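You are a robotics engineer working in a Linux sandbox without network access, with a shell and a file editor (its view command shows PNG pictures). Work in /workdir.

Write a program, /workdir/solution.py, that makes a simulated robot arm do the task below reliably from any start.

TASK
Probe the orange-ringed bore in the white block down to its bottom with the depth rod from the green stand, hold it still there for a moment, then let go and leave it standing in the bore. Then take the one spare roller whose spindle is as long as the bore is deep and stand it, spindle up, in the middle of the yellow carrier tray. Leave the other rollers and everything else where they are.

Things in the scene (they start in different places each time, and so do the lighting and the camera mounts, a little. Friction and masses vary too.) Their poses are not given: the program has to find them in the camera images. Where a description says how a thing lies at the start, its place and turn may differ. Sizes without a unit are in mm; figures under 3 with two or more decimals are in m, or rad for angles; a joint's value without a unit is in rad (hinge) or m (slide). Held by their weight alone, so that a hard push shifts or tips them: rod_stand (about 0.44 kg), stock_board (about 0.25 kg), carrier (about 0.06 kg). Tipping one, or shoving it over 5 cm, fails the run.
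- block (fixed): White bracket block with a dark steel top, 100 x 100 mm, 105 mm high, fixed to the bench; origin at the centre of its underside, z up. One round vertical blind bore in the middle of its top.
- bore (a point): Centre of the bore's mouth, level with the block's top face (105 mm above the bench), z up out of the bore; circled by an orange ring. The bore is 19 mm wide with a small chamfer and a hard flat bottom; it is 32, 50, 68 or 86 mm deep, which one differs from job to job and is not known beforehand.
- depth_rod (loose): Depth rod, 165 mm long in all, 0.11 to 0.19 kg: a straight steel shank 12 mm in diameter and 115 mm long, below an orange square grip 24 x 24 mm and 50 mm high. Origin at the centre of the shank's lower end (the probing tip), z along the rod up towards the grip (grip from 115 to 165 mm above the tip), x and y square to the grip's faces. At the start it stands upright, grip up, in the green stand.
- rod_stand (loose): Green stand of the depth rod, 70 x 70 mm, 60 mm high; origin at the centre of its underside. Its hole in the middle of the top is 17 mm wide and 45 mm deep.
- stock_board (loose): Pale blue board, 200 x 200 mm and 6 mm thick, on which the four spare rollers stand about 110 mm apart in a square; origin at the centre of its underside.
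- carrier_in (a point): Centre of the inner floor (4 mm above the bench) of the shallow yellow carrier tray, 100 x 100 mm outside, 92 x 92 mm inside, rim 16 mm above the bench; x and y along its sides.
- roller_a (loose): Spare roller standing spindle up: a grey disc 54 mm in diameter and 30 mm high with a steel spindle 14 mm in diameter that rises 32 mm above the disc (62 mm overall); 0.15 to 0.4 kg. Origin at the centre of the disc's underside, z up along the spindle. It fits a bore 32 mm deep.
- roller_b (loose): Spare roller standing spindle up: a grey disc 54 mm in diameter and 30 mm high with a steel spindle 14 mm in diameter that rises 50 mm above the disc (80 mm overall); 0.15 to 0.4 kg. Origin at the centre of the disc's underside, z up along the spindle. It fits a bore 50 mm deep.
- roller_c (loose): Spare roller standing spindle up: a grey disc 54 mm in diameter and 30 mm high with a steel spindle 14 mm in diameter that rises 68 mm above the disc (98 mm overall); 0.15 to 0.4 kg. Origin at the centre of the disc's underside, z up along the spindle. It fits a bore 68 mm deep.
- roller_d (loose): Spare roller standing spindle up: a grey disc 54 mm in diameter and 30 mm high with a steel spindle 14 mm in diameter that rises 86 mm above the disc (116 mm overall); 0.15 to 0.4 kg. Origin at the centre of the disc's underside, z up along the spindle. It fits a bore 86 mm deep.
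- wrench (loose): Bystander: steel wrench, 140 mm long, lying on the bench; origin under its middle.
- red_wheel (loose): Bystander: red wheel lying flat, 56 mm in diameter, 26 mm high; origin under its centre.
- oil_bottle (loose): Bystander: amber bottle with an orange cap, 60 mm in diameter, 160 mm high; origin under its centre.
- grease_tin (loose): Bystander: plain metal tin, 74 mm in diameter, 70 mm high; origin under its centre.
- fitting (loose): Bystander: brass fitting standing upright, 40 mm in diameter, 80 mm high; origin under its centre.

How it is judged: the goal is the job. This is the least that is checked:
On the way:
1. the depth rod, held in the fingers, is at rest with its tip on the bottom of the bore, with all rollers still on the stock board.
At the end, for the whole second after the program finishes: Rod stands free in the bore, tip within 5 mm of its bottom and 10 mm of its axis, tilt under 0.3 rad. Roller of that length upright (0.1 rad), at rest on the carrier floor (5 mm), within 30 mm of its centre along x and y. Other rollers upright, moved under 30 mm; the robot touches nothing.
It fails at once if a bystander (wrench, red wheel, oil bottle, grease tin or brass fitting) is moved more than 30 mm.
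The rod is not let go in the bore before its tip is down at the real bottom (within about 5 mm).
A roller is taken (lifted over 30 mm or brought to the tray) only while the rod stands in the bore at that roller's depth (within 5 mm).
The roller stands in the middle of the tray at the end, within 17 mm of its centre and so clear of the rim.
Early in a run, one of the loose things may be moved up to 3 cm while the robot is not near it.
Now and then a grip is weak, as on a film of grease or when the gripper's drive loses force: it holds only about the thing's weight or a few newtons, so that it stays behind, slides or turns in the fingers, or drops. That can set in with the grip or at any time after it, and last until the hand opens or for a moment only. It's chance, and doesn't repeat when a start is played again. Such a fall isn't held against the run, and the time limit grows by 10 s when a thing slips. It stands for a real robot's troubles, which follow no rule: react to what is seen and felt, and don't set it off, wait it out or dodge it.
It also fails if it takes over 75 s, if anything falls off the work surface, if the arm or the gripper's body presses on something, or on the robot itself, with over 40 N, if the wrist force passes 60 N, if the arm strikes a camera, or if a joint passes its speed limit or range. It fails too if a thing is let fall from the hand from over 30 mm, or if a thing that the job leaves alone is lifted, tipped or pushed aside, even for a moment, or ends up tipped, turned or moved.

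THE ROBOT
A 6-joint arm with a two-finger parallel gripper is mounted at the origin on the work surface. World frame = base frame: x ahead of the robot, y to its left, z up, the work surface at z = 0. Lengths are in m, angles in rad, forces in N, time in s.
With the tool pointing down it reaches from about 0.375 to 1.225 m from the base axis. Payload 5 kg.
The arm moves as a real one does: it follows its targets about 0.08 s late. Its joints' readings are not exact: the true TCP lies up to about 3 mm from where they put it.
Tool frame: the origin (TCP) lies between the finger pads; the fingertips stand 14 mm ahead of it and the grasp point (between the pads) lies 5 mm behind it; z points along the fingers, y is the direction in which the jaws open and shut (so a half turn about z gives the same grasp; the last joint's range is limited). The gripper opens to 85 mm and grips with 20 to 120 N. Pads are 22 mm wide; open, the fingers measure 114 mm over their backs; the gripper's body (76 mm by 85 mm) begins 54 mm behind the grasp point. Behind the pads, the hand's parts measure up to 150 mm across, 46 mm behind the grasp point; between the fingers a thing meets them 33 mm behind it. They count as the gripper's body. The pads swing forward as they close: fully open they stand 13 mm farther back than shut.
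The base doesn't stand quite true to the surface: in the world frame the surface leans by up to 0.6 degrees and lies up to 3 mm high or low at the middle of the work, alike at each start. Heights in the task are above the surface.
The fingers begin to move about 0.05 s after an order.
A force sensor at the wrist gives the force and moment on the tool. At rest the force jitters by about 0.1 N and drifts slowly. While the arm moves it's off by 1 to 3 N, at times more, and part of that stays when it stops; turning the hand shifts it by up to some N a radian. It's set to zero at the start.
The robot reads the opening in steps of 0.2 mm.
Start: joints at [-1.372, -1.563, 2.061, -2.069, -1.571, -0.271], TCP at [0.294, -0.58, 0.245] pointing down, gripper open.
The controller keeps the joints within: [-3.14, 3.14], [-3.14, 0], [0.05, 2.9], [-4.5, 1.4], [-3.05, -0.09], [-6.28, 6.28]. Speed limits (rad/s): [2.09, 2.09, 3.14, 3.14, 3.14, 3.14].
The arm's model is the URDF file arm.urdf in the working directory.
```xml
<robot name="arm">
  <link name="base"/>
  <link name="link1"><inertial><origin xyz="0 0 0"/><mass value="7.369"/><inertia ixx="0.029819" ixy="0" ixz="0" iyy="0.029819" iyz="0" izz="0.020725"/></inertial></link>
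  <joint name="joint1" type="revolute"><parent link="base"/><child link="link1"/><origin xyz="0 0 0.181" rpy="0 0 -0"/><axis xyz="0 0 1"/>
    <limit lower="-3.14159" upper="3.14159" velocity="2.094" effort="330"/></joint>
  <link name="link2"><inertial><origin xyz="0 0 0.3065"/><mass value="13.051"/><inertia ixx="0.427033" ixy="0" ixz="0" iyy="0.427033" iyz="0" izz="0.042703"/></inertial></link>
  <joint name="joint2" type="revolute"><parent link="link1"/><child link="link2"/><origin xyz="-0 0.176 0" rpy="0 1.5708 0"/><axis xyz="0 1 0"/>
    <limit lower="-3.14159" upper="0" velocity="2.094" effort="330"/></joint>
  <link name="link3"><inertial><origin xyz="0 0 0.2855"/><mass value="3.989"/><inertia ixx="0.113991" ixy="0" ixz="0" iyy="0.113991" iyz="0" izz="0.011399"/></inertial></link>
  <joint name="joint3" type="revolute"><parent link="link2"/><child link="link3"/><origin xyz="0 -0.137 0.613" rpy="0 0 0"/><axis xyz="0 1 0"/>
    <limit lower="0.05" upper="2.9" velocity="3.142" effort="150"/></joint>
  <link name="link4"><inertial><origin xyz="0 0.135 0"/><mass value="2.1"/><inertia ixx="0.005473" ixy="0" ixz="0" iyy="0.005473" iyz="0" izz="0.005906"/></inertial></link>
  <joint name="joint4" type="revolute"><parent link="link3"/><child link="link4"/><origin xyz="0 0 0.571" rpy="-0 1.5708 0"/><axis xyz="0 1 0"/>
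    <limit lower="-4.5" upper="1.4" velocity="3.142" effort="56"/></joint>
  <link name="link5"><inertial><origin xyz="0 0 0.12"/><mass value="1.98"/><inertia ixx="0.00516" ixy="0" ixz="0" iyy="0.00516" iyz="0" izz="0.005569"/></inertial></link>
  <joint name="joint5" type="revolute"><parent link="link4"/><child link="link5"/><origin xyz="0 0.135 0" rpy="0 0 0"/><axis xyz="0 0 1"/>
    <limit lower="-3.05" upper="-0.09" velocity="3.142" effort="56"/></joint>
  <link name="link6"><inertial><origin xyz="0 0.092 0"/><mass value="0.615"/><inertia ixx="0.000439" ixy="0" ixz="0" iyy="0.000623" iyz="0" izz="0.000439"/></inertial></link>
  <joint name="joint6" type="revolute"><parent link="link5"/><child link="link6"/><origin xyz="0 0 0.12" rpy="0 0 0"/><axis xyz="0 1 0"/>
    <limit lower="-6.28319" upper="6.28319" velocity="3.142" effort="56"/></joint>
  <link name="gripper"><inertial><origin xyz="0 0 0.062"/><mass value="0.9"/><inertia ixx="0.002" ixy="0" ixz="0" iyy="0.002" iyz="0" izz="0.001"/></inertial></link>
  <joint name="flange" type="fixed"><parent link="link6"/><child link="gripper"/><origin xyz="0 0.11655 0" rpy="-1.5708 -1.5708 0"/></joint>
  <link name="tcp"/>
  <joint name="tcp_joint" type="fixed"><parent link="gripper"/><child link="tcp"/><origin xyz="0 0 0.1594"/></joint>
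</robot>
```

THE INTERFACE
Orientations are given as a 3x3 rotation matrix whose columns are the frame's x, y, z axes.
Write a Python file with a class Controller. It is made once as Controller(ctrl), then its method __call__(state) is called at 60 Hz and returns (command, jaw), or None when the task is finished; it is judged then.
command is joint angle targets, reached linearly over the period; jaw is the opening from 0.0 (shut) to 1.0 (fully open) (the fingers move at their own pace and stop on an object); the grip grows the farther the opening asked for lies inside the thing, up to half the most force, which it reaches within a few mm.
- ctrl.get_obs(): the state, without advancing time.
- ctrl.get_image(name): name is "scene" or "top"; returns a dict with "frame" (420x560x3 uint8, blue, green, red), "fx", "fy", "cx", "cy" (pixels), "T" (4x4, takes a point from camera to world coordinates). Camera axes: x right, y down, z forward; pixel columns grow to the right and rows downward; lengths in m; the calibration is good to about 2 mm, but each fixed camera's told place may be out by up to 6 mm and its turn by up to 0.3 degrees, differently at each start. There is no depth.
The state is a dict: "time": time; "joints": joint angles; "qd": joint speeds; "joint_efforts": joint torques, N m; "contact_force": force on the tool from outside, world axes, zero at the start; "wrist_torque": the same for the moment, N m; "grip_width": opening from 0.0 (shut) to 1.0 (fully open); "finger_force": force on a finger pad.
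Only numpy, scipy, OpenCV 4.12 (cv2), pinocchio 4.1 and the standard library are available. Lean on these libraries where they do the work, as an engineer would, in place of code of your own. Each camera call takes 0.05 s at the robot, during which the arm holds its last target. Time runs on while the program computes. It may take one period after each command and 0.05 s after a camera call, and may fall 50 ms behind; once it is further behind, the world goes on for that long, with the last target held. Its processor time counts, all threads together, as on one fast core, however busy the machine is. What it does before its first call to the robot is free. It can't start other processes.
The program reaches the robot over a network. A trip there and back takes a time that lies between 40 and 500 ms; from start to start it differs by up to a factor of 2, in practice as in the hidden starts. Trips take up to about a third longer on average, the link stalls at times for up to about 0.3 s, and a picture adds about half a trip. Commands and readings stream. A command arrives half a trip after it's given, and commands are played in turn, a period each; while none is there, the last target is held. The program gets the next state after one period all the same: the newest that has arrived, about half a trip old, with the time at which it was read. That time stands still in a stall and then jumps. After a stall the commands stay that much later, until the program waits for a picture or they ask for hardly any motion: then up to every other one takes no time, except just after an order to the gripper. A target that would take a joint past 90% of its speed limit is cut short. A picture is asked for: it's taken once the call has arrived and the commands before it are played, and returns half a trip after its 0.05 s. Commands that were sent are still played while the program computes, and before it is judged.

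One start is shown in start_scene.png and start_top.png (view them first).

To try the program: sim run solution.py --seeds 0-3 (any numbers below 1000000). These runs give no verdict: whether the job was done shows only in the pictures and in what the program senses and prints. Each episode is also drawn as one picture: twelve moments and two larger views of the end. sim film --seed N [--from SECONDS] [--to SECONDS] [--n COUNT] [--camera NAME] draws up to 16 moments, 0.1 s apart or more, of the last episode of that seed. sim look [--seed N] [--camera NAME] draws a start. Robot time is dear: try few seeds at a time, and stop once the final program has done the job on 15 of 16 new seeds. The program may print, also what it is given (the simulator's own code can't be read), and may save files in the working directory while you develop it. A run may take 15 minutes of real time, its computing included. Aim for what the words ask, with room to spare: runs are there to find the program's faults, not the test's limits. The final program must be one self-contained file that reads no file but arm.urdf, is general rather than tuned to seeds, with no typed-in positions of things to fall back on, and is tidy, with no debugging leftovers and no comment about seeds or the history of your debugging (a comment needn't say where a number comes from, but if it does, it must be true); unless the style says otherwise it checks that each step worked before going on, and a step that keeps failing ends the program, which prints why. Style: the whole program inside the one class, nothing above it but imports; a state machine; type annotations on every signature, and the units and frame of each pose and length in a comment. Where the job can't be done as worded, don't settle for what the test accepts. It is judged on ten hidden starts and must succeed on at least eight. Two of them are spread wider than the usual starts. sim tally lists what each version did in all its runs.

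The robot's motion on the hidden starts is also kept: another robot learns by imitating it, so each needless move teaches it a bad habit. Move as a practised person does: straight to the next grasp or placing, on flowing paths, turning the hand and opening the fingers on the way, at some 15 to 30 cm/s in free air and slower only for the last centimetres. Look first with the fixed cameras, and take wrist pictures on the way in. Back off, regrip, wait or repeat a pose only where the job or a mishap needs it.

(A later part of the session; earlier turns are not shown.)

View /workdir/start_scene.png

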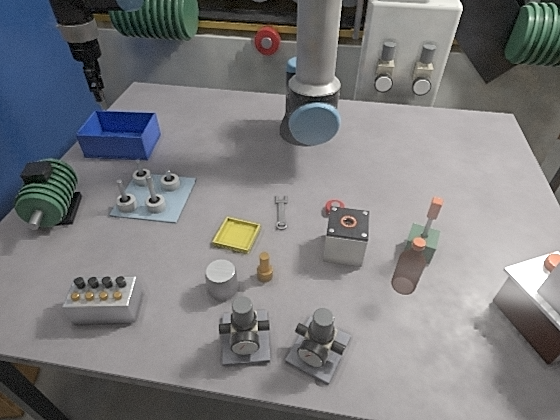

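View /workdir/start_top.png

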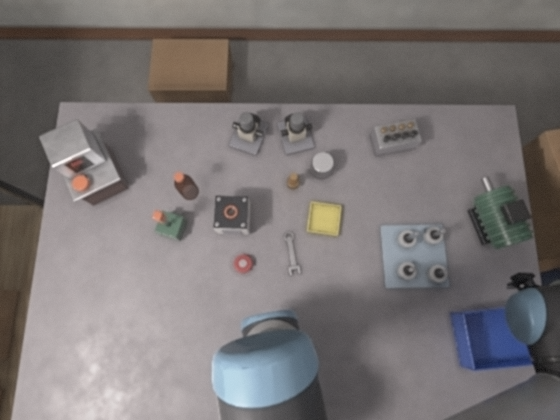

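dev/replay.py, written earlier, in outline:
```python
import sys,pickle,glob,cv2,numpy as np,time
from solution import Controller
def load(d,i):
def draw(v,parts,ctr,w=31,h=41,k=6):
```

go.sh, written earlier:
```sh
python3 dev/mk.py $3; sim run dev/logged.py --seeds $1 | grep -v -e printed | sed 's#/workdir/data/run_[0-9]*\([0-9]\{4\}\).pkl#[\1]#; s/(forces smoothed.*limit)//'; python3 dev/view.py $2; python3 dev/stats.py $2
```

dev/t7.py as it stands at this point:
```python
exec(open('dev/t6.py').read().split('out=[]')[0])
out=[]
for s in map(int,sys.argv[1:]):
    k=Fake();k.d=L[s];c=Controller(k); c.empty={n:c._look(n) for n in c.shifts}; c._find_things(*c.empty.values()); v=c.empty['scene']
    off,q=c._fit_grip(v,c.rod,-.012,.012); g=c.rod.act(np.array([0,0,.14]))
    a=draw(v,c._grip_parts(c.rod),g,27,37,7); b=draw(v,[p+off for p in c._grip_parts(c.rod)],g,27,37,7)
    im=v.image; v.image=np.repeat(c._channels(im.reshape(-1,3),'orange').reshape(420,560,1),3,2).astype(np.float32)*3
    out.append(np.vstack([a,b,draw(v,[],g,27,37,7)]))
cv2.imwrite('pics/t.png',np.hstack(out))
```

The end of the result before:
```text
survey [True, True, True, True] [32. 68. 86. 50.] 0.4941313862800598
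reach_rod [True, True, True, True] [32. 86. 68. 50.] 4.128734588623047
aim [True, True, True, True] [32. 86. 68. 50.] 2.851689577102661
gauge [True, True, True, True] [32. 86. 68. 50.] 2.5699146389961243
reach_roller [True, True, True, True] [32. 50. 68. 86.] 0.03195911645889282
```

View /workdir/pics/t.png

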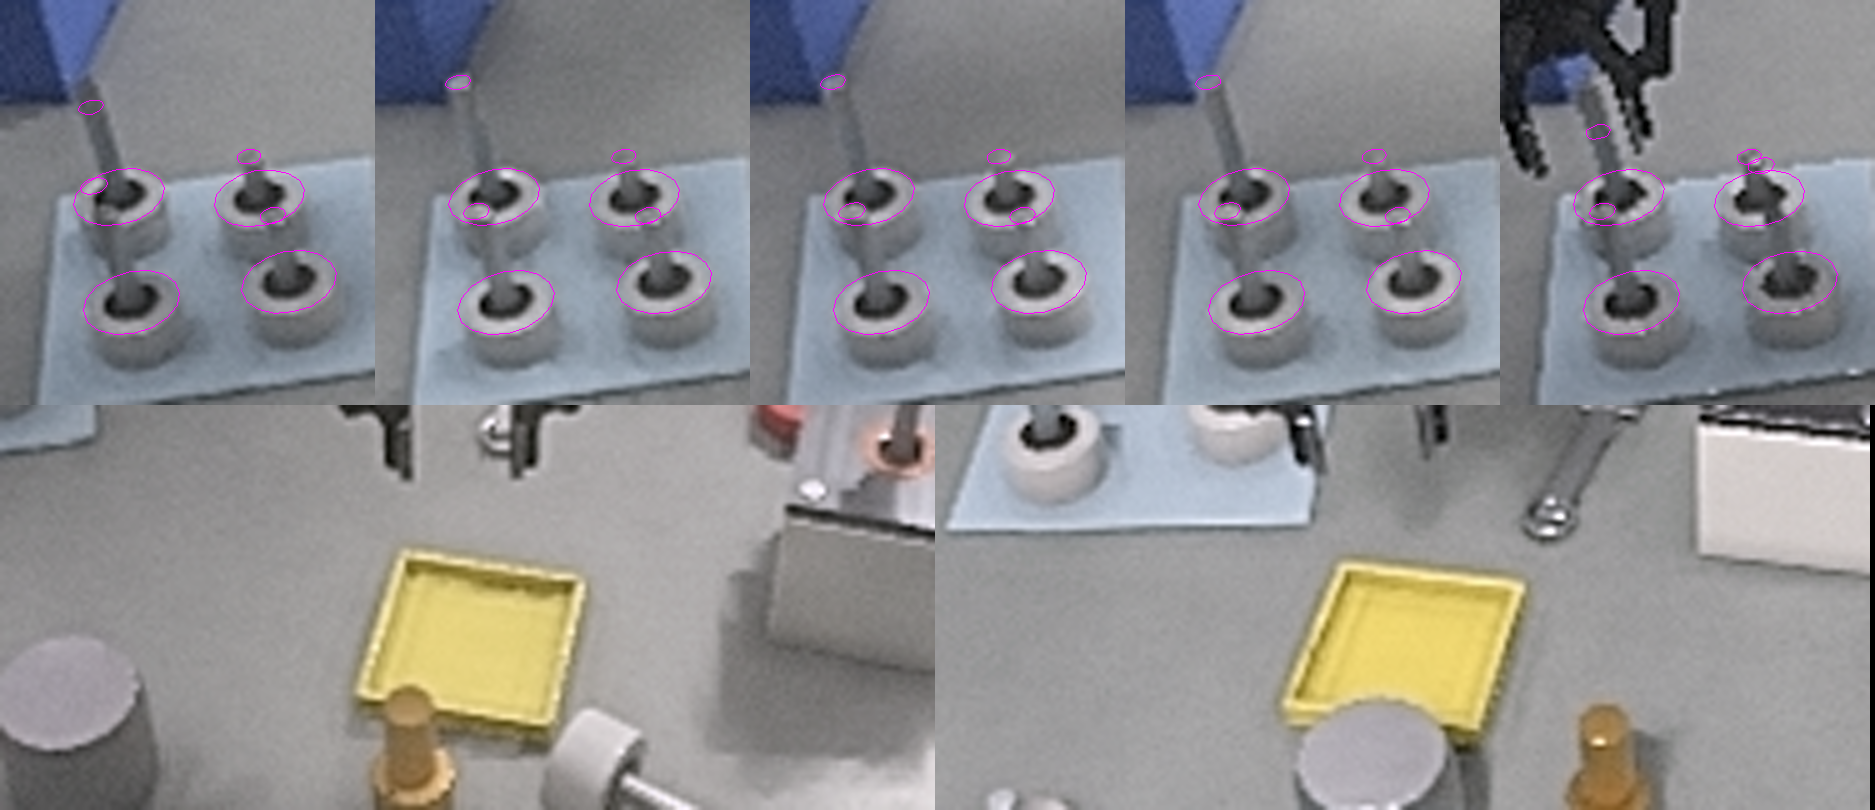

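```bash
cd /workdir; cat > dev/t13.py <<'E'
import sys; sys.path.insert(0,'dev')
from replay import *
np.set_printoptions(precision=2)
def sq(c,v,i,guess):
    top,q=c._fit_roller(v,[guess],c._spindles_in_front(v,i)); return c._peak(c._hub_score(v,top[2])*c._around(top,.006),0)[1],q
L=pickle.load(open('data/looks.pkl','rb'))
class Fake:
    def get_image(s,n): return s.d[n]
    def get_obs(s): return dict(finger_force=0,contact_force=np.zeros(3))
A=[];B=[]; rng=np.random.default_rng(0)
for s,d in L.items():
    k=Fake();k.d=d;c=Controller(k); c.empty={n:c._look(n) for n in c.shifts}
    if not c._find_things(*c.empty.values()): continue
    v=c.empty['scene']; A+=[sq(c,v,i,c.rollers[i]) for i in range(4)]
    m=c._hub_score(v,.032)*c._around((c.tray+c.board)/2,.22)
    for o in [*c.rollers,v.locate(v.project(c.bore),.032)]: m*=1-c._around(o,.04)
    p,_=c._peak(m,.032); B.append(sq(c,v,0,p))
A=np.array(A);B=np.array(B); P=[0,1,3,10,50,90,97,100]
print('true',np.percentile(A,P,axis=0).T); print('false',np.percentile(B,P,axis=0).T); print('prod',np.percentile(A.prod(1),P),np.percentile(B.prod(1),P))
V=[]
for f in sorted(glob.glob('data/run_*')):
    d=pickle.load(open(f,'rb')); S=[s['state'] for s in d['shots']]
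    for st in('reach_roller','verify'):
      if 'verify' in S: c,v=load(d,S.index(st)); V.append(sq(c,v,c.chosen,c.rollers[c.chosen]))
print(np.array(V[::2]).T,'\n',np.array(V[1::2]).T)
E
python3 dev/t13.py
```

```text
true [[0.27 0.41 0.46 0.53 0.68 0.79 0.82 0.89]
 [0.44 0.6  0.67 0.72 0.79 0.88 0.91 0.93]]
false [[0.04 0.06 0.09 0.13 0.27 0.34 0.41 0.47]
 [0.08 0.14 0.15 0.19 0.34 0.53 0.64 0.73]]
prod [0.19 0.27 0.3  0.4  0.54 0.67 0.71 0.77] [0.01 0.01 0.02 0.04 0.09 0.14 0.17 0.2 ]
[[0.76 0.74 0.51 0.51 0.69 0.63 0.78 0.74 0.51 0.67 0.76 0.86 0.53 0.64 0.6  0.69 0.45 0.77 0.61]
 [0.77 0.75 0.8  0.63 0.79 0.79 0.72 0.72 0.8  0.79 0.82 0.78 0.84 0.7  0.77 0.74 0.75 0.85 0.75]] 
 [[0.7  0.7  0.55 0.49 0.67 0.53 0.72 0.7  0.55 0.65 0.79 0.78 0.63 0.64 0.49 0.59 0.58 0.78 0.57]
 [0.78 0.79 0.77 0.55 0.75 0.75 0.77 0.76 0.76 0.75 0.77 0.77 0.79 0.7  0.74 0.71 0.68 0.84 0.77]]
```

```bash
cd /workdir; cat > dev/t14.py <<'E'
import sys; sys.path.insert(0,'dev')
from replay import *
L=pickle.load(open('data/looks.pkl','rb'))
class Fake:
    def get_image(s,n): return s.d[n]
    def get_obs(s): return dict(finger_force=0,contact_force=np.zeros(3))
R=[]
for s,d in L.items():
    k=Fake();k.d=d;c=Controller(k); c.empty={n:c._look(n) for n in c.shifts}
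    if not c._find_things(*c.empty.values()) or s==186: continue
    v=c.empty['scene']; t,_=c._fit_tray(c.empty['top'],c.tray); near,st=c._peak(c._tray_score(v)*c._around(c.tray,.05),.004); o=c._fit; got=[]
    def spy(views,shape,*a,**k): r=o(views,shape,*a,**k); got.append(shape(r[0])); return r
    c._fit=spy; p,q=c._fit_tray(v,near); im=draw(v,got[0],p,65,55,3); cv2.putText(im,f'{s} s{st:.2f} q{q:.2f} {np.linalg.norm(p-t)*1e3:.0f}mm',(2,12),0,.42,(0,255,255)); R.append((st,q,-np.linalg.norm(p-t),im,np.linalg.norm(c.tray-c.bore+[0,0,.1])))
print(np.sort([r[4] for r in R])[:8]*1e3)
cv2.imwrite('pics/t.png',np.vstack([np.hstack([r[3] for r in sorted(R,key=lambda r:r[j])[:10]]) for j in range(3)]))
np.set_printoptions(precision=0)
for f in sorted(glob.glob('data/run_*'))[-14:-3]:
    d=pickle.load(open(f,'rb')); o=[]
    for i,sh in enumerate(d['shots']):
        if sh['state'] in('survey','reach_rod','aim','gauge') and sh['name']=='scene':
            c,_=load(d,2); v=c.View('scene',sh['shot'],c.shifts['scene']); c._refind_tray(v); o.append((round(sh['reading']['time'],1),c.tray))
    print([(t,round(np.linalg.norm(p-o[0][1])*1e3)) for t,p in o])
E
python3 dev/t14.py
```

View /workdir/pics/t.png

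```text
[132.9 134.4 140.9 144.7 148.6 153.2 153.6 153.7]
[(0.2, 0), (4.8, 18), (8.7, 18), (14.9, 18)]
[(0.2, 0), (5.4, 17), (21.0, 17), (27.3, 17)]
[(0.2, 0), (5.1, 30)]
[(0.1, 0), (4.4, 20), (7.8, 20), (13.8, 20)]
[(0.1, 0), (4.7, 18), (8.4, 18), (15.9, 18)]
[(0.2, 0), (4.7, 26), (8.4, 26), (18.1, 26)]
[(0.1, 0), (4.9, 0), (8.7, 0), (17.2, 0)]
[(0.1, 0), (4.8, 20), (9.2, 20), (17.1, 20)]
[(0.2, 0), (5.0, 16), (9.0, 16), (16.5, 16)]
[(0.1, 0), (4.6, 21), (8.4, 21), (13.0, 21)]
[(0.2, 0), (4.9, 24), (8.4, 23), (14.6, 23)]
```

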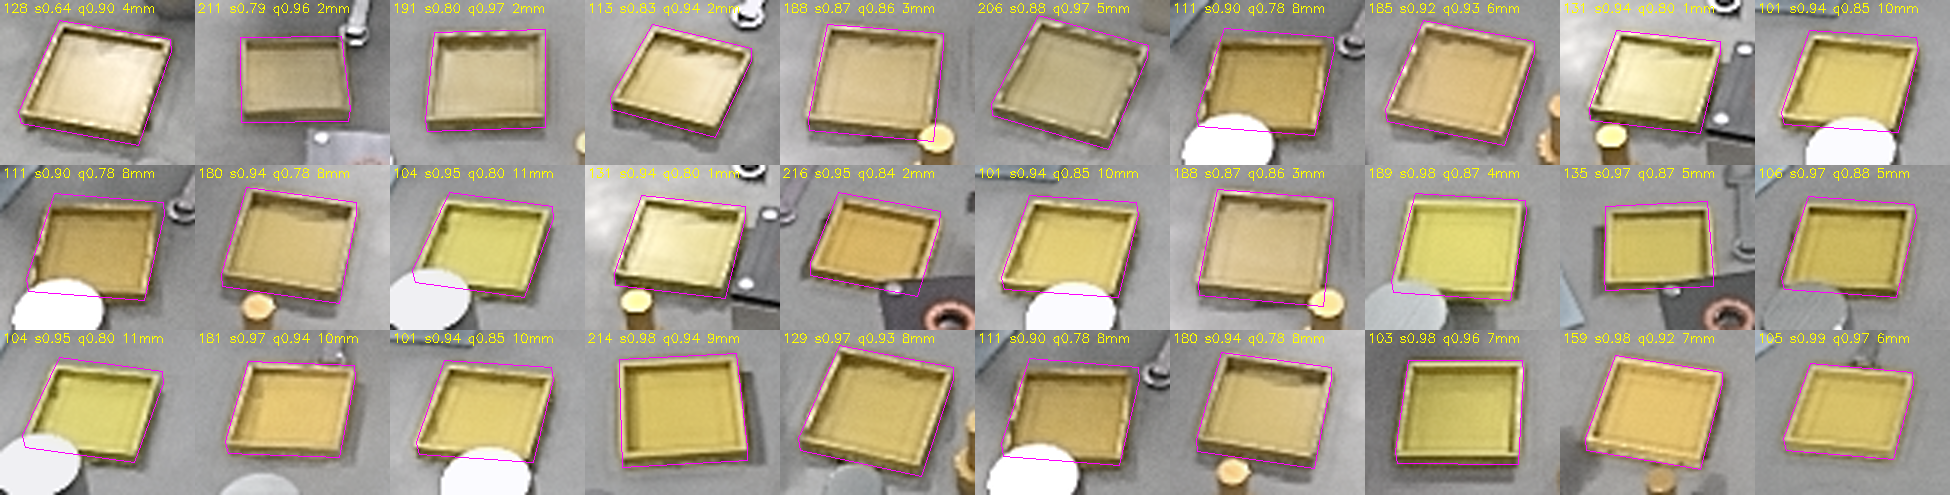

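```bash
cd /workdir && wc -l solution.py && sed -n 1,420p solution.py
```

```bash
cd /workdir && sed -n 420,800p solution.py
```

```bash
cd /workdir && sed -n 800,1300p solution.py
```

```bash
cd /workdir && cat dev/go.sh dev/mk.py dev/ed.py dev/t3.py; cat dev/inj_roller.txt; sim tally
```

```text
1314 solution.py
from __future__ import annotations

from collections import Counter, deque
from typing import Any, Callable, Generator

import cv2
import numpy as np
import pinocchio as pin
from scipy.optimize import least_squares, linear_sum_assignment


class Controller:
    """Gauges the bore with the depth rod, then puts the roller that fits it into the tray.

    A state machine: each state is a generator that yields once per control period and
    returns the name of the next state.

    Lengths are in m, angles in rad, times in s, forces in N. Points, directions and poses are
    in the world frame unless a comment names another. A "height" is measured from the bench.
    The rod's frame has its origin at the tip, a roller's under its disc; z runs up along each.
    """

    PERIOD = 1 / 60  # s
    UP = np.array([0.0, 0.0, 1.0])  # world frame
    HAND_DOWN = np.diag([1.0, -1.0, -1.0])  # tool axes in the frame of an upright thing

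    # Sizes of things, m.
    DEPTHS = np.array([0.032, 0.050, 0.068, 0.086])  # bore depths, also the spindle lengths
    BLOCK_HEIGHT, BLOCK_RADIUS = 0.105, 0.071  # the radius takes in the corners
    RING_RADII = (0.0135, 0.019)
    SHANK_RADIUS, SHANK_LENGTH, ROD_LENGTH = 0.006, 0.115, 0.165
    GRIP_WIDTH, GRIP_CENTRE = 0.024, 0.140  # the centre is measured from the rod's tip
    STAND_WIDTH, STAND_HEIGHT, STAND_FLOOR = 0.070, 0.060, 0.015
    DISC_RADIUS, DISC_HEIGHT, HUB_RADIUS, SPINDLE_RADIUS = 0.027, 0.030, 0.0155, 0.007
    BOARD_HEIGHT = 0.006
    TRAY_WIDTH, TRAY_FLOOR, TRAY_RIM = 0.100, 0.004, 0.016
    BOTTLE_HEIGHT, BOTTLE_RADIUS = 0.160, 0.030
    CLUTTER_HEIGHT = 0.080  # tallest of the bystanders that are not looked for

    # The hand, m; offsets are along the tool's z axis.
    STROKE = 0.085
    FINGERTIP = 0.014  # ahead of the TCP
    GRASP_POINT = 0.005  # behind the TCP
    ROD_OPENING, ROLLER_OPENING = 0.060, 0.045

    # Motion and touch.
    FAST, NEAR = 0.28, 0.18  # m/s: in free air, and up or down among things
    ROD_TOUCH, ROLLER_TOUCH = 0.012, 0.009  # m/s, into contact
    TURN_RATE = 1.2  # rad/s
    RAMP_TICKS = 30  # periods over which a change of velocity is spread
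    TOUCH_LEAD = 0.21  # s, the most that the target may run ahead of the readings when feeling down
    TOUCH_FORCE, BUMP_FORCE = 4.5, 15.0  # N, at the wrist
    FIRM_GRIP = 30.0  # N, on a pad
    MAX_TRIES = 5

    # Plan views: world x of the first row and y of the first column, cell size (m), rows, columns.
    PLAN_ORIGIN, PLAN_CELL, PLAN_SHAPE = np.array([0.20, -0.66]), 0.003, (260, 440)

    Steps = Generator[None, None, Any]
    Shape = Callable[[np.ndarray], list[np.ndarray]]

    class Failure(Exception):
        """A step cannot be done; the program ends."""

    class View:
        """One white-balanced picture with its camera model."""

        def __init__(self, name: str, shot: dict[str, Any], shift: np.ndarray) -> None:
            self.name = name
            frame = shot["frame"].astype(np.float32)
            self.image = frame / np.median(frame[130:330:4, 100:460:4], axis=(0, 1))
            intrinsics = np.array([[shot["fx"], 0, shot["cx"]], [0, shot["fy"], shot["cy"]], [0, 0, 1]])
            self.matrix = intrinsics @ shot["T"][:3, :3].T  # world direction to homogeneous pixel
            self.told = shot["T"][:3, 3]  # m, world frame: the camera's told place
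            self.shift = shift  # m, world frame: correction to it, shared by all its pictures
            self.blur = {"scene": 0.7, "top": 1.3}[name]  # pixels

        @property
        def eye(self) -> np.ndarray:
            """The camera's corrected place (m, world frame)."""
            return self.told + self.shift

        def project(self, points: np.ndarray) -> np.ndarray:
            """Pixels of points (m, world frame)."""
            pixels = (points - self.eye) @ self.matrix.T
            return pixels[..., :2] / pixels[..., 2:]

        def ray(self, pixel: np.ndarray) -> np.ndarray:
            """Unit line of sight (world frame) through a pixel."""
            direction = np.linalg.solve(self.matrix, [*pixel, 1.0])
            return direction / np.linalg.norm(direction)

        def locate(self, pixel: np.ndarray, z: float) -> np.ndarray:
            """The point (m, world frame) at level z that is seen at a pixel."""
            ray = self.ray(pixel)
            return self.eye + ray * (z - self.eye[2]) / ray[2]

        def sample(self, points: np.ndarray) -> np.ndarray:
            """Colours seen at a two-dimensional array of points (m, world frame)."""
            return cv2.remap(self.image, self.project(points).astype(np.float32), None,
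                             cv2.INTER_LINEAR, borderMode=cv2.BORDER_REPLICATE)

        def cover(self, body: np.ndarray, pixels: np.ndarray, blur: float) -> np.ndarray:
            """Share of each pixel covered by the convex hull of points (m, world frame), with
            its edge spread by a further blur (pixels)."""
            outline = self.project(body)
            outline = outline[cv2.convexHull(outline.astype(np.float32), returnPoints=False)[:, 0]]
            edges = np.roll(outline, -1, axis=0) - outline
            normals = edges[:, ::-1] * [1, -1] / (np.hypot(*edges.T)[:, None] + 1e-9)
            distance = (normals @ pixels.T - (normals * outline).sum(1)[:, None]).max(0)
            return 0.5 - 0.5 * np.tanh(distance / np.hypot(self.blur, blur))

    def __init__(self, ctrl: Any) -> None:
        cv2.setNumThreads(1)
        self.ctrl = ctrl
        self.model = pin.buildModelFromUrdf("arm.urdf")
        self.data = self.model.createData()
        self.tcp_frame = self.model.getFrameId("tcp")
        self.states: dict[str, Callable[[], Controller.Steps]] = {
            "survey": self._survey,
            "reach_rod": self._reach_rod,
            "grip_rod": self._grip_rod,
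            "carry_rod": self._carry_rod,
            "aim": self._aim,
            "probe": self._probe,
            "gauge": self._gauge,
            "find_rod": self._find_rod,
            "reach_roller": self._reach_roller,
            "grip_roller": self._grip_roller,
            "carry_roller": self._carry_roller,
            "set_down": self._set_down,
            "find_roller": self._find_roller,
            "verify": self._verify,
        }
        self.state = "survey"
        self.machine = self._run()

        self.reading: dict[str, Any] = {}
        self.forces: deque[np.ndarray] = deque(maxlen=60)  # N, world axes: the last second's readings
        self.joints = np.zeros(6)  # rad, commanded
        self.target = pin.SE3.Identity()  # commanded tool pose (m, world frame)
        self.opening = self.STROKE  # m, commanded
        self.held = pin.SE3.Identity()  # pose of the thing to be held (m, tool frame)
        self.held_width = 0.0  # m
        self.firm = False  # whether the pads press as they should
        self.slips = 0  # times that the present grip has gone weak

        self.shifts = {"scene": np.zeros(3), "top": np.zeros(3)}  # m, world frame
        self.empty: dict[str, Controller.View] = {}  # pictures without the hand in the work
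        self.bore = np.zeros(3)  # m, world frame: centre of the mouth
        self.stand = np.zeros(3)  # m, world frame: centre of the underside
        self.tray = np.zeros(3)  # m, world frame: centre of the inner floor
        self.board = np.zeros(3)  # m, world frame: middle of the four rollers at the start
        self.bottle = np.zeros(3)  # m, world frame: centre of the cap's top
        self.rollers = np.zeros((4, 3))  # m, world frame: centres of the discs' top faces
        self.rod = pin.SE3.Identity()  # m, world frame: the rod while it is not held
        self.rod_yaw = 0.0  # rad, about the world's z: the rod's turn as it goes into the bore
        self.rod_touched = False
        self.rod_fell = False  # if so, its place in the fingers is only roughly known
        self.spindle_votes = np.zeros((4, 4))  # evidence per roller and length
        self.spindles = self.DEPTHS.copy()  # m, per roller
        self.depth = 0.0  # m, the bore's
        self.chosen = 0  # index of the roller that fits
        self.misses = 0  # landings of the rod beside the bore

    def __call__(self, state: dict[str, Any]) -> tuple[np.ndarray, float] | None:
        self._read(state)
        try:
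            next(self.machine)
        except StopIteration:
            return None
        except self.Failure as failure:
            print(f"Stopped in state '{self.state}': {failure}")
            return None
        return self.joints.copy(), self.opening / self.STROKE

    def _read(self, state: dict[str, Any]) -> None:
        """Take in a reading of the robot, noting when the grip goes weak."""
        firm = state["finger_force"] > self.FIRM_GRIP
        self.slips += self.firm and not firm
        self.reading, self.firm = state, firm
        self.forces.append(self._force())

    def _run(self) -> Steps:
        self.joints = np.array(self.reading["joints"])
        self.target = self._tool_pose(self.joints)
        visits: Counter[str] = Counter()
        while self.state != "done":
            visits[self.state] += 1
            if visits[self.state] > self.MAX_TRIES + self.misses:
                raise self.Failure("the step keeps failing")
            self.state = yield from self.states[self.state]()
        print(f"Done: the bore is {self.depth * 1000:.0f} mm deep and its roller is in the tray.")

    # ------------------------------------------------------------------ states: the rod

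    def _survey(self) -> Steps:
        """Find everything in both cameras and bring the two into agreement."""
        yield
        self.empty = {name: self._look(name) for name in self.shifts}
        if not self._find_things(*self.empty.values()):
            print("Not everything was found; looking again.")
            return "survey"
        return "reach_rod"

    def _reach_rod(self) -> Steps:
        """Go above the rod in its stand; see there how the fingers and the rod really stand."""
        self.held = self._grasp_on(self.GRIP_CENTRE).inverse()
        self.rod = self._facing_camera(self.rod)
        hover = self._raised(self._tool_for(self.rod), 0.060)
        legs = [(hover, self.FAST)]
        if self._distance(hover.translation, self.target.translation) > 0.1:
            legs.insert(0, (self._raised(hover, 0.030), self.FAST))
        yield from self._travel(legs, self.ROD_OPENING)
        view = yield from self._settle_and_look()
        self._calibrate(view)
        if not self._refind_standing_rod(view):
            return "find_rod"
        return "grip_rod"

    def _grip_rod(self) -> Steps:
        """Move in on the rod's grip and close the fingers."""
        self.rod_touched = True
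        if (yield from self._grip(self._tool_for(self.rod), self.GRIP_WIDTH)):
            return "carry_rod"
        print("The grip on the rod is not sound; trying again.")
        return (yield from self._let_rod_go())

    def _carry_rod(self) -> Steps:
        """Draw the rod out and bring its tip above the bore. The gap between the fingers is turned
        to the scene camera, or as near to it as the arm can manage with a slanting grasp."""
        start = self.target * self.held
        level = self._clear_level(start.translation, self.bore, self.GRIP_WIDTH,
                                  [(self.bottle, self.BOTTLE_RADIUS)], self.bore[2] + 0.045)
        rise = level + self.GRIP_CENTRE - start.act(self.GRIP_CENTRE * self.UP)[2]
        for turn in (0.0, 0.5, -0.5, 1.0, -1.0, 1.5, -1.5, 2.0, -2.0):
            self.rod_yaw = self._bearing(self.bore) + turn
            hover = self._aiming_pose()
            legs = [(self._raised(start, max(rise, 0.0)), self.NEAR),
                    (self._at_level(hover, level), self.FAST), (hover, self.NEAR)]
            deepest = (self._over_bore(-self.DEPTHS[-1]), self.NEAR)
            if self._reachable([(self._tool_for(pose), speed) for pose, speed in [*legs, deepest]]):
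                break
        else:
            raise self.Failure("the bore is out of reach with this grasp")
        if (yield from self._take_to(legs[:2] if self.rod_fell else legs, self.ROD_TOUCH)):
            return "aim"
        print("The rod slipped in the fingers.")
        return (yield from self._let_rod_go())

    def _aim(self) -> Steps:
        """See how the rod sits in the fingers and where its tip is, relative to the ring."""
        view = yield from self._settle_and_look()
        if not (self._holding() and self._measure_held_rod(view)):
            print("The rod is not in the fingers as it should be.")
            return (yield from self._let_rod_go())
        hover = self._aiming_pose()
        if self.firm and np.linalg.norm((self.target * self.held).translation - hover.translation) > 0.018:
            yield from self._carry([(hover, self.NEAR)])
            return "aim"
        return "probe"

    def _probe(self) -> Steps:
        """Lower the rod into the bore until it meets something firm."""
        search = [(0, 0), (0, 0), (1, 0), (-1, 0), (0, 1), (0, -1)]  # x, y of the rod's frame
        if self.misses >= len(search):
            raise self.Failure("the rod does not go into the bore")
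        entry = self._over_bore(0.012 if self.slips else 0.008)
        entry.translation = entry.act(0.004 * np.array([*search[self.misses], 0.0]))
        floor = self.bore[2] - self.DEPTHS[-1] - 0.018
        if (yield from self._feel_down(entry, floor, self.ROD_TOUCH)):
            return "gauge"
        if self._holding():
            raise self.Failure("no bottom was felt in the bore")
        print("The rod slipped out of the fingers.")
        return (yield from self._let_rod_go())

    def _gauge(self) -> Steps:
        """Hold still and read the depth by touch and by sight; let go only on the real bottom."""
        yield from self._wait(0.3)
        view = self._look("scene")
        tool = self._measured_pose()
        offset, quality = self._fit_held_grip(view, tool)
        felt = self.bore[2] - (tool * self.held).translation[2]
        unmoved = abs(np.r_[0.0, self.DEPTHS] - felt).min() < 0.0035 and abs(offset[2]) < 0.008
        if quality > 0.5 and not unmoved:
            self.held = tool.inverse() * self._raised(tool * self.held, offset[2])
        rod = tool * self.held
        reached = self.bore[2] - rod.translation[2]
        depth = self.DEPTHS[np.argmin(abs(self.DEPTHS - reached))]
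        if quality > 0.5 and abs(reached - depth) < 0.0075:
            self.depth, self.rod = depth, rod
            self._recheck_stock(view)
            yield from self._wait(0.5)
            yield from self._release(self.ROD_OPENING)
            return "reach_roller"
        print(f"The rod stopped {reached * 1000:.0f} mm down, which is no bottom; aiming again.")
        self.misses += 1
        if abs(reached) < 0.010:
            self._set_bore_level(rod.translation[2])
            if not self.firm:  # the rod stands on the block, so the grip can be renewed
                yield from self._release(self.held_width + 0.012)
                yield from self._close(self.GRIP_WIDTH)
        yield from self._carry([(self._at_level(rod, self._aiming_pose().translation[2]), self.NEAR)])
        return "aim"

    def _let_rod_go(self) -> Steps:
        """After a mishap: open the hand and name the state that gets the rod back."""
        rod = self.target * self.held
        yield from self._release(self.ROD_OPENING)
        over_stand = self._distance(rod.translation, self.stand) < 0.025
        self.rod = pin.SE3(rod.rotation, self.stand + self.STAND_FLOOR * self.UP) if over_stand else rod
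        return "reach_rod" if over_stand else "find_rod"

    def _find_rod(self) -> Steps:
        """Swing the arm out of both cameras' way, find the fallen rod and go above it."""
        high = max(self.target.translation[2], self.bore[2] + self.ROD_LENGTH + 0.02)
        aside = pin.exp3(-0.8 * self.UP) @ self.bore * 0.55 / np.hypot(*self.bore[:2])
        aside = self._least_turn(self._upright(aside, self._bearing(aside)) * self._grasp_on(0.0))
        yield from self._travel([(self._at_level(self.target, high), self.NEAR),
                                 (self._at_level(aside, high), self.FAST)], self.ROLLER_OPENING)
        scene = yield from self._settle_and_look()
        self._calibrate(scene)
        if not self._find_loose_rod(scene, self._look("top")):
            print("The rod is not to be seen.")
            return "find_rod"
        for grasp in map(self._least_turn, self._loose_rod_grasps()):
            hover = self._raised(grasp, 0.060)
            legs = [(self._at_level(hover, high), self.FAST), (hover, self.FAST)]
            if self._reachable([*legs, (grasp, self.NEAR)]):
                self.held, self.rod_fell = grasp.inverse() * self.rod, True
                yield from self._travel(legs, self.ROD_OPENING if self._hand_upright(grasp) else self.ROLLER_OPENING)
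                return "grip_rod"
        raise self.Failure("the fallen rod lies where the hand cannot get at it")

    # ------------------------------------------------------------------ states: the roller

    def _reach_roller(self) -> Steps:
        """Go above the roller that fits; see there that it is in place and that the rod stands."""
        self.chosen = int(np.argmin(abs(self.spindles - self.depth)))
        self.held = self._grasp_on(self.DISC_HEIGHT + max(self.depth - 0.022, 0.025)).inverse()
        roller = self._roller_pose(self._roller_base(self.chosen))
        grasp = self._least_turn(self._tool_for(roller))
        self.held = grasp.inverse() * roller
        hover, here = self._at_level(grasp, self._above_stock()), self.target.translation
        tall = [(self.rod.act(self.ROD_LENGTH * self.UP), self.GRIP_WIDTH), (self.bottle, self.BOTTLE_RADIUS)]
        level = self.FINGERTIP + self._clear_level(here, hover.translation, 0.04, tall,
                                                   self._above_stock() - self.FINGERTIP)
        clear = self._at_level(self.target, max(level, here[2]))
        legs = [(clear, self.NEAR), (self._at_level(hover, 0.7 * level + 0.3 * self._above_stock()), self.FAST),
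                (hover, self.FAST)]
        if not self._hand_upright(self.target) and not self._reachable(legs):
            straighten = pin.Quaternion.FromTwoVectors(clear.rotation[:, 2], -self.UP).matrix()
            legs.insert(1, (pin.SE3(straighten @ clear.rotation, clear.translation), self.FAST))
        yield from self._travel(legs, self.ROLLER_OPENING)
        view = yield from self._settle_and_look()
        self._calibrate(view)
        if not self._rod_stands(view):
            print("The rod does not stand in the bore.")
            return "find_rod"
        if not self._refind_roller(view, self.chosen, 0.04):
            return "find_roller"
        self._refind_tray(view)
        return "grip_roller"

    def _grip_roller(self) -> Steps:
        """Move down around the spindle and close the fingers."""
        roller = pin.SE3((self.target * self.held).rotation, self._roller_base(self.chosen))
        if (yield from self._grip(self._tool_for(roller), 2 * self.SPINDLE_RADIUS)):
            return "carry_roller"
        print("The grip on the roller is not sound; trying again.")
        return (yield from self._let_roller_go())

    def _carry_roller(self) -> Steps:
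        """Lift the roller over whatever lies on the way and bring it down to just above the tray."""
        start = self.target * self.held
        entry = self._raised(self._roller_pose(self.tray), 0.011)
        level = self._clear_level(start.translation, self.tray, self.DISC_RADIUS,
                                  self._obstacles(), self.CLUTTER_HEIGHT + 0.025)
        if self._distance(start.translation, self.tray) < self.TRAY_WIDTH / 2:
            level = self.TRAY_RIM + 0.025
        legs = [(self._at_level(start, level), self.NEAR), (self._at_level(entry, level), self.FAST),
                (entry, self.NEAR)]
        if (yield from self._take_to(legs, self.ROLLER_TOUCH, self.ROLLER_TOUCH)):
            return "set_down"
        print("The roller slipped in the fingers.")
        return (yield from self._let_roller_go())

    def _set_down(self) -> Steps:
        """Lower the roller until the tray bears it and let go. If it has slid but is held firmly
        again, first see how low it hangs."""
        entry = None
        if self.slips and self.firm:
            self._measure_held_roller((yield from self._settle_and_look()))
            entry = self._raised(self._roller_pose(self.tray), 0.014)
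        yield from self._feel_down(entry, self.tray[2] - 0.008, self.ROLLER_TOUCH)
        if not self._holding():
            print("The roller slipped out of the fingers.")
            return (yield from self._let_roller_go())
        self.rollers[self.chosen] = self.tray + self.DISC_HEIGHT * self.UP
        yield from self._release(self.ROLLER_OPENING)
        return "verify"

    def _let_roller_go(self) -> Steps:
        """After a mishap: open the hand and name the state that gets the roller back."""
        yield from self._release(self.ROLLER_OPENING)
        if self._distance(self.target.translation, self.rollers[self.chosen]) < 0.01:
            return "reach_roller"
        return "find_roller"

    def _find_roller(self) -> Steps:
        """Look for the roller around the place where it was lost."""
        yield from self._rise_to(self._above_stock())
        yield from self._wait(0.4)
        view = self._look("scene")
        self.rollers[self.chosen, :2] = self.target.translation[:2]
        if not self._refind_roller(view, self.chosen, 0.15):
            print("The roller is not to be seen standing.")
            return "find_roller"
        top, floor = self.rollers[self.chosen], 0.0
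```

```text
        top, floor = self.rollers[self.chosen], 0.0
        if self._distance(top, self.tray) < self.TRAY_WIDTH / 2:
            floor = self.tray[2]
        elif self._distance(top, self.board) < 0.12:
            floor = self.BOARD_HEIGHT
        self.rollers[self.chosen] = view.locate(view.project(top), floor + self.DISC_HEIGHT)
        return "verify" if self._roller_in_tray() else "reach_roller"

    def _verify(self) -> Steps:
        """Draw the hand off the spindle and check the result."""
        yield from self._rise_to(self.tray[2] + self.DISC_HEIGHT + self.depth + self.FINGERTIP + 0.035)
        view = yield from self._settle_and_look()
        if not self._refind_roller(view, self.chosen, 0.04):
            return "find_roller"
        if not self._roller_in_tray():
            print("The roller is off the middle of the tray.")
            return "reach_roller"
        if not self._rod_stands(view):
            raise self.Failure("the rod no longer stands in the bore")
        return "done"

    # ------------------------------------------------------------------ poses and planning

    def _raised(self, pose: pin.SE3, rise: float) -> pin.SE3:
        """A pose (world frame) moved up by rise (m)."""
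        return pin.SE3(pose.rotation, pose.translation + rise * self.UP)

    def _at_level(self, pose: pin.SE3, z: float) -> pin.SE3:
        """A pose (world frame) moved up or down to world z (m)."""
        return self._raised(pose, z - pose.translation[2])

    def _distance(self, first: np.ndarray, second: np.ndarray) -> float:
        """Distance (m), seen from above, between two points (world frame)."""
        return float(np.linalg.norm((first - second)[:2]))

    def _least_turn(self, tool: pin.SE3) -> pin.SE3:
        """A tool pose (world frame) or its half turn, the same grasp, whichever is nearer the present."""
        if tool.rotation[:, 1] @ self.target.rotation[:, 1] < -0.2:
            return tool * self._upright(np.zeros(3), np.pi)
        return tool

    def _hand_upright(self, tool: pin.SE3) -> bool:
        """Whether a tool pose (world frame) points more or less straight down."""
        return bool(tool.rotation[2, 2] < -0.9)

    def _above_stock(self) -> float:
        """World z (m) of the TCP at which the fingertips clear every spindle."""
        return self.BOARD_HEIGHT + self.DISC_HEIGHT + self.DEPTHS[-1] + self.FINGERTIP + 0.015

    def _tool_for(self, thing: pin.SE3) -> pin.SE3:
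        """The tool pose that goes with a pose of the held thing (both m, world frame)."""
        return thing * self.held.inverse()

    def _grasp_on(self, height: float, lean: float = 0.0) -> pin.SE3:
        """Tool pose (thing's frame) gripping its axis at height (m), leaning about the jaws' axis."""
        grasp = pin.SE3(pin.utils.rotate("y", lean) @ self.HAND_DOWN, height * self.UP)
        return grasp * pin.SE3(np.eye(3), self.GRASP_POINT * self.UP)

    def _facing_camera(self, rod: pin.SE3) -> pin.SE3:
        """Turn a rod pose (world frame) by quarters about its axis so that x points towards the
        scene camera as nearly as may be; the camera then sees between the fingers."""
        towards = rod.actInv(self.empty["scene"].eye)
        quarters = np.round(np.arctan2(towards[1], towards[0]) / (np.pi / 2))
        return rod * self._upright(np.zeros(3), quarters * np.pi / 2)

    def _bearing(self, point: np.ndarray) -> float:
        """Direction (rad, about the world's z) from a point to the scene camera."""
        towards = self.empty["scene"].eye - point
        return float(np.arctan2(towards[1], towards[0]))

    def _over_bore(self, gap: float) -> pin.SE3:
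        """Upright rod pose (m, world frame) with the tip gap above the mouth."""
        return self._upright(self.bore + gap * self.UP, self.rod_yaw)

    def _aiming_pose(self) -> pin.SE3:
        """Rod pose (m, world frame) over the bore at which the steel tip is seen against the ring."""
        sight = self.empty["scene"].eye - self.bore
        return self._over_bore(np.mean(self.RING_RADII) * sight[2] / np.hypot(*sight[:2]))

    def _roller_base(self, index: int) -> np.ndarray:
        """Centre of a roller's underside (m, world frame)."""
        return self.rollers[index] - self.DISC_HEIGHT * self.UP

    def _obstacles(self) -> list[tuple[np.ndarray, float]]:
        """Top centres (m, world frame) and radii (m) of the tall things around the roller."""
        spindles = [(self.rollers[i] + self.spindles[i] * self.UP, self.SPINDLE_RADIUS)
                    for i in range(4) if i != self.chosen]
        return spindles + [(self.bore, self.BLOCK_RADIUS), (self.bottle, self.BOTTLE_RADIUS),
                           (self.rod.act(self.ROD_LENGTH * self.UP), self.GRIP_WIDTH)]

    def _gap(self, point: np.ndarray, start: np.ndarray, end: np.ndarray) -> float:
        """Distance (m), seen from above, of a point from a segment (world frame)."""
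        along, offset = (end - start)[:2], (point - start)[:2]
        share = np.clip(offset @ along / (along @ along + 1e-12), 0.0, 1.0)
        return float(np.linalg.norm(offset - share * along))

    def _clear_level(self, start: np.ndarray, end: np.ndarray, radius: float,
                     obstacles: list[tuple[np.ndarray, float]], lowest: float) -> float:
        """World z (m) at which a load of a radius (m) passes over the obstacles near a path."""
        return max([lowest] + [top[2] + 0.025 for top, size in obstacles
                               if self._gap(top, start, end) < radius + size + 0.015])

    def _roller_pose(self, base: np.ndarray) -> pin.SE3:
        """Upright roller pose (m, world frame), turned so that the hand clears its neighbours."""
        knuckles = base[2] + self.held.inverse().translation[2] + 0.025  # m, world z
        costs = []
        turns = np.radians(np.arange(-90, 91, 10))
        for turn in turns:
            reach = 0.055 * self._upright(base, self._bearing(base) + turn).rotation[:, 1]
            room = min([self._gap(top, base - reach, base + reach) - size - 0.022
                        for top, size in self._obstacles() if top[2] > knuckles] + [0.020])
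            costs.append(abs(turn) * 0.008 - room)
        return self._upright(base, self._bearing(base) + turns[np.argmin(costs)])

    def _roller_in_tray(self) -> bool:
        return self._distance(self.rollers[self.chosen], self.tray) < 0.011

    def _loose_rod_grasps(self) -> list[pin.SE3]:
        """Tool poses (m, world frame) for gripping a fallen rod, best first. A lying rod is taken
        with the hand aslant if there is room, so that the hand need not lie flat to stand it up."""
        if self.rod.rotation[2, 2] > 0.9:
            self.rod = self._facing_camera(self.rod)
            return [self.rod * self._grasp_on(self.GRIP_CENTRE)]
        grasps, rooms = [], []
        for lean in (0.9, 1.1, 1.3, 1.5):
            tool = self.rod * self._grasp_on(self.GRIP_CENTRE, -min(np.arccos(self.rod.rotation[2, 2]), lean))
            pads = self._box(tool, (-0.011, 0.0, 0.0), (0.011, 0.0, self.FINGERTIP))
            grasps.append(self._raised(tool, max(0.005 - pads[:, 2].min(), 0.0)))
            rooms.append(min(self._room_for_hand(grasps[-1]), 0.012))
        order = np.argsort(np.negative(rooms), kind="stable")
        return [grasps[index] for index in order if rooms[index] > 0.0]

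    def _room_for_hand(self, tool: pin.SE3) -> float:
        """Clearance (m) of the part-open hand at a tool pose (m, world frame) from the tall things."""
        levels = [-0.250, -0.150, -0.105, -0.060, -0.040, -0.035, 0.010]  # m, along the tool's z
        half_x = [0.048, 0.048, 0.038, 0.038, 0.019, 0.011, 0.011]  # m, the hand's half sizes there
        half_y = [0.048, 0.048, 0.060, 0.066, 0.060, 0.037, 0.037]
        z, x, y = np.meshgrid(np.arange(levels[0], levels[-1], 0.01), *[np.linspace(-1, 1, 7)] * 2)
        hand = np.stack([x * np.interp(z, levels, half_x), y * np.interp(z, levels, half_y), z], axis=-1)
        hand = hand.reshape(-1, 3) @ tool.rotation.T + tool.translation
        tall = [(self.bore, 0.85 * self.BLOCK_RADIUS), (self.bottle, 0.6 * self.BOTTLE_RADIUS),
                (self.bottle - 0.025 * self.UP, self.BOTTLE_RADIUS),
                (self.stand + self.STAND_HEIGHT * self.UP, 0.6 * self.STAND_WIDTH)]
        return min(np.maximum(np.hypot(*(hand - top).T[:2]) - radius, hand[:, 2] - top[2]).min()
                   for top, radius in tall)

    # ------------------------------------------------------------------ motion

    def _tool_pose(self, joints: np.ndarray) -> pin.SE3:
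        """Tool pose (m, world frame) at joint angles (rad)."""
        pin.framesForwardKinematics(self.model, self.data, joints)
        return self.data.oMf[self.tcp_frame].copy()

    def _measured_pose(self) -> pin.SE3:
        """Tool pose (m, world frame) according to the newest reading."""
        return self._tool_pose(np.asarray(self.reading["joints"]))

    def _force(self) -> np.ndarray:
        """Force on the tool (N, world axes)."""
        return np.array(self.reading["contact_force"])

    def _width(self) -> float:
        """Opening of the fingers (m)."""
        return self.reading["grip_width"] * self.STROKE

    def _holding(self) -> bool:
        return self._width() > 0.6 * self.held_width

    def _solve(self, joints: np.ndarray, pose: pin.SE3) -> np.ndarray:
        """Joint angles (rad) for a tool pose (m, world frame) close to that of the given joints."""
        for _ in range(2):
            now = self._tool_pose(joints)
            error = np.r_[pose.translation - now.translation, pin.log3(pose.rotation @ now.rotation.T)]
            jacobian = pin.computeFrameJacobian(self.model, self.data, joints, self.tcp_frame,
                                                pin.LOCAL_WORLD_ALIGNED)
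            joints = joints + np.linalg.solve(jacobian, error)
        return joints

    def _allowed(self, before: np.ndarray, after: np.ndarray, seconds: float, margin: float) -> bool:
        """Whether a step of the joints (rad) in a time (s) is well within their speed limits and
        keeps a margin (rad) from the ends of their ranges."""
        return bool(np.all(after > self.model.lowerPositionLimit + margin)
                    and np.all(after < self.model.upperPositionLimit - margin)
                    and np.all(abs(after - before) < 0.85 * self.model.velocityLimit * seconds))

    def _reachable(self, legs: list[tuple[pin.SE3, float]]) -> bool:
        """Whether the arm can follow legs (tool pose in the world frame, m/s) with room to spare
        and with its wrist above the things on the bench."""
        joints = self.joints
        for row in self._path(legs, 0.0)[::5]:
            before, joints = joints, self._solve(joints, self._on_path(row, self.target.rotation))
            wrist = min(self.data.oMi[index].translation[2] for index in (4, 5, 6))
            if wrist < self.BLOCK_HEIGHT + 0.07 or not self._allowed(before, joints, 4 * self.PERIOD, 0.12):
                return False
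        return True

    def _command(self, pose: pin.SE3, seconds: float = PERIOD) -> None:
        """Set the joint targets for a tool pose (m, world frame) that lies a time (s) from the last."""
        joints = self._solve(self.joints, pose)
        if not self._allowed(self.joints, joints, seconds, 0.02):
            raise self.Failure("the pose is out of the arm's reach")
        self.joints, self.target = joints, pose

    def _wait(self, seconds: float) -> Steps:
        for _ in range(round(seconds / self.PERIOD)):
            yield

    def _path(self, legs: list[tuple[pin.SE3, float]], run_out: float) -> np.ndarray:
        """One row per period of TCP position (m, world frame) and rotation vector from the present
        target, along straight legs (tool pose, m/s) with rounded corners. The path ends sinking
        at run_out (m/s)."""
        knots, times = [np.r_[self.target.translation, np.zeros(3)]], [0.0]
        for pose, speed in legs:
            knots.append(np.r_[pose.translation, pin.log3(pose.rotation @ self.target.rotation.T)])
            step = knots[-1] - knots[-2]
            times.append(times[-1] + max(np.linalg.norm(step[:3]) / speed,
                                         np.linalg.norm(step[3:]) / self.TURN_RATE, 1e-4))
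        ramp = self.RAMP_TICKS * self.PERIOD
        knots.append(knots[-1] - np.r_[run_out * ramp * self.UP, np.zeros(3)])
        times.append(times[-1] + ramp)
        clock = np.arange(-ramp + 2 * self.PERIOD, times[-1], self.PERIOD)
        window = np.hanning(self.RAMP_TICKS)
        return np.column_stack([np.convolve(np.interp(clock, times, column), window / window.sum(), "valid")
                                for column in np.transpose(knots)])

    def _on_path(self, row: np.ndarray, rotation: np.ndarray) -> pin.SE3:
        """Tool pose (m, world frame) for a row of a path that began at a rotation."""
        return pin.SE3(pin.exp3(row[3:]) @ rotation, row[:3])

    def _move(self, legs: list[tuple[pin.SE3, float]], loaded: bool = False, run_out: float = 0.0,
              opening: float | None = None) -> Steps:
        """Follow legs (tool pose in the world frame, m/s); returns "arrived", "bumped" or "halted".

        With a load the move slows to a halt if the load is lost, if the grip goes weak at lift-off,
        or if it is about to descend with a load that has slid and is held firmly again."""
        path, rotation, rest = self._path(legs, run_out), self.target.rotation.copy(), self._force()
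        velocity = np.diff(path[:, :3], axis=0)
        steep = abs(velocity[:, 2]) > 2 * np.linalg.norm(velocity[:, :2], axis=1)
        descent = steep & (velocity[:, 2] < 0)
        lift_off = steep & ~descent & (path[1:, 2] < path[0, 2] + 0.025)
        phase, rate, halting, slips = 0.0, 1.0, False, self.slips
        while phase < len(velocity) and rate > 0:
            if np.linalg.norm(self._force() - rest) > self.BUMP_FORCE:
                self.joints = np.array(self.reading["joints"])
                self.target = self._measured_pose()
                return "bumped"
            if opening is not None and phase > 0.45 * len(path):
                self.opening = opening
            unsafe = self.slips > slips and (lift_off[int(phase)] or descent[int(phase)] and self.firm)
            halting |= loaded and (unsafe or not self._holding())
            rate = max(rate - 0.1 * halting, 0.0)
            phase = min(phase + rate, len(velocity))
            index = min(int(phase), len(velocity) - 1)
            row = path[index] + (phase - index) * (path[index + 1] - path[index])
            self._command(self._on_path(row, rotation))
            yield
        return "halted" if halting else "arrived"

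    def _travel(self, legs: list[tuple[pin.SE3, float]], opening: float | None = None) -> Steps:
        """Move the empty hand along legs (tool pose in the world frame, m/s), setting the fingers
        to opening (m) on the way."""
        if (yield from self._move(legs, opening=opening)) == "bumped":
            yield from self._wait(0.2)
            raise self.Failure("the hand ran into something")

    def _rise_to(self, z: float) -> Steps:
        """Lift the empty hand until the TCP is at world z (m), unless it is there already."""
        if self.target.translation[2] < z - 0.005:
            yield from self._travel([(self._at_level(self.target, z), self.NEAR)])

    def _carry(self, legs: list[tuple[pin.SE3, float]], run_out: float = 0.0) -> Steps:
        """Move the held thing along legs (its pose in the world frame, m/s); False if it halted."""
        legs = [(self._tool_for(pose), speed) for pose, speed in legs]
        outcome = yield from self._move(legs, loaded=True, run_out=run_out)
        if outcome == "bumped":
            yield from self._wait(0.2)
            raise self.Failure("the load ran into something")
        return outcome == "arrived"

    def _take_to(self, legs: list[tuple[pin.SE3, float]], touch: float, run_out: float = 0.0) -> Steps:
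        """Lift the thing just gripped and carry it along legs; True if it is held above the goal.
        If the grip goes weak at lift-off, the thing is put back at the speed touch (m/s)."""
        start = self.target * self.held
        if not (yield from self._carry(legs, run_out)):
            here = self.target * self.held
            if self._distance(here.translation, start.translation) < 0.002:
                yield from self._feel_down(None, start.translation[2], touch)
                return False
        return self._holding()

    def _grip(self, grasp: pin.SE3, width: float) -> Steps:
        """Move in to a tool pose (m, world frame) and close; True on a firm grip of width (m)."""
        lined_up = self._raised(grasp, 0.75 * (self.target.translation - grasp.translation)[2])
        if (yield from self._move([(lined_up, self.NEAR), (grasp, self.NEAR)])) == "bumped":
            return False
        return (yield from self._close(width))

    def _close(self, width: float) -> Steps:
        """Close the fingers; True on a firm grip of about width (m)."""
        self.opening, self.held_width = 0.0, width
        widths: list[float] = []
        while len(widths) * self.PERIOD < 1.5:
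            yield
            widths.append(self._width())
            if len(widths) > 5 and self.firm and widths[-5] - widths[-1] < 0.0005:
                self.held_width, self.slips = widths[-1], 0
                return 0.75 * width < widths[-1] < 1.45 * width
        return False

    def _release(self, opening: float) -> Steps:
        """Open the fingers to opening (m) and wait until they are off the thing."""
        self.opening = opening
        for _ in range(round(2.0 / self.PERIOD)):
            yield
            if self._width() > self.held_width + 0.008:
                return
        raise self.Failure("the fingers do not open")

    def _feel_down(self, entry: pin.SE3 | None, floor: float, speed: float) -> Steps:
        """Bring the held thing down to entry (m, world frame), if given; then lower it at speed
        (m/s), giving way sideways, at most to world z floor (m). True once it has met something:
        either the push lasts, or it comes twice in a row as the thing slides up a weak grip."""
        rest = np.median(self.forces, axis=0)
        if entry is not None and self._holding():
            tool = self._tool_for(entry)
            tool = self._at_level(tool, min(tool.translation[2], self.target.translation[2]))
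            yield from self._move([(tool, 0.08)], loaded=True, run_out=speed)
        entering, last_touch = self.target.translation[2], np.inf  # m, world z of the TCP
        for _ in range(round(25.0 / self.PERIOD)):
            if not self._holding() or (self.target * self.held).translation[2] < floor:
                break
            force, point = self._force() - rest, self.target.translation.copy()
            level = self._measured_pose().translation[2]
            sideways = np.linalg.norm(force[:2])
            if force[2] > self.TOUCH_FORCE:
                glancing = sideways > max(0.6 * force[2], 3.0)
                point[:2] += 0.001 * force[:2] / sideways if glancing else 0.0
                point[2] = level - 0.0004
                self._command(pin.SE3(self.target.rotation, point), self.TOUCH_LEAD)
                yield from self._wait(0.35)
                lasting = (self._force() - rest)[2] > 0.5 * self.TOUCH_FORCE
                if not glancing and (lasting or last_touch - level < 0.0025):
                    return True
                last_touch = np.inf if glancing else level
                continue
            if sideways > 3.0:
                point[:2] += 0.003 * self.PERIOD * force[:2] / sideways
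            pace = speed / 2 if force[2] > 0.45 * self.TOUCH_FORCE else speed
            room = point[2] - (min(level, entering) - pace * self.TOUCH_LEAD)
            point[2] -= np.clip(room / 1.5, 0.0, pace * self.PERIOD)
            self._command(pin.SE3(self.target.rotation, point))
            yield
        return False

    # ------------------------------------------------------------------ vision: tools

    def _look(self, name: str) -> View:
        view = self.View(name, self.ctrl.get_image(name), self.shifts[name])
        self._read(self.ctrl.get_obs())
        return view

    def _settle_and_look(self) -> Steps:
        yield from self._wait(0.05)
        return self._look("scene")

    def _across(self, view: View, point: np.ndarray) -> np.ndarray:
        """Level unit vector (world frame) square to the line of sight to a point (m, world frame)."""
        across = np.cross(point - view.eye, self.UP)
        return across / np.linalg.norm(across)

    def _tint(self, image: np.ndarray, name: str) -> np.ndarray:
        """How strongly, from 0 to 1, each pixel has a named colour; "grey" is its brightness."""
        blue, green, red = cv2.split(image)
        grey = (blue + green + red) / 3
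        if name == "grey":
            return grey
        if name == "orange":
            excess = np.minimum(red - green, 3 * (green - blue)) / 0.3
        elif name == "warm":
            excess = (red - blue) / 0.45
        elif name == "green":
```

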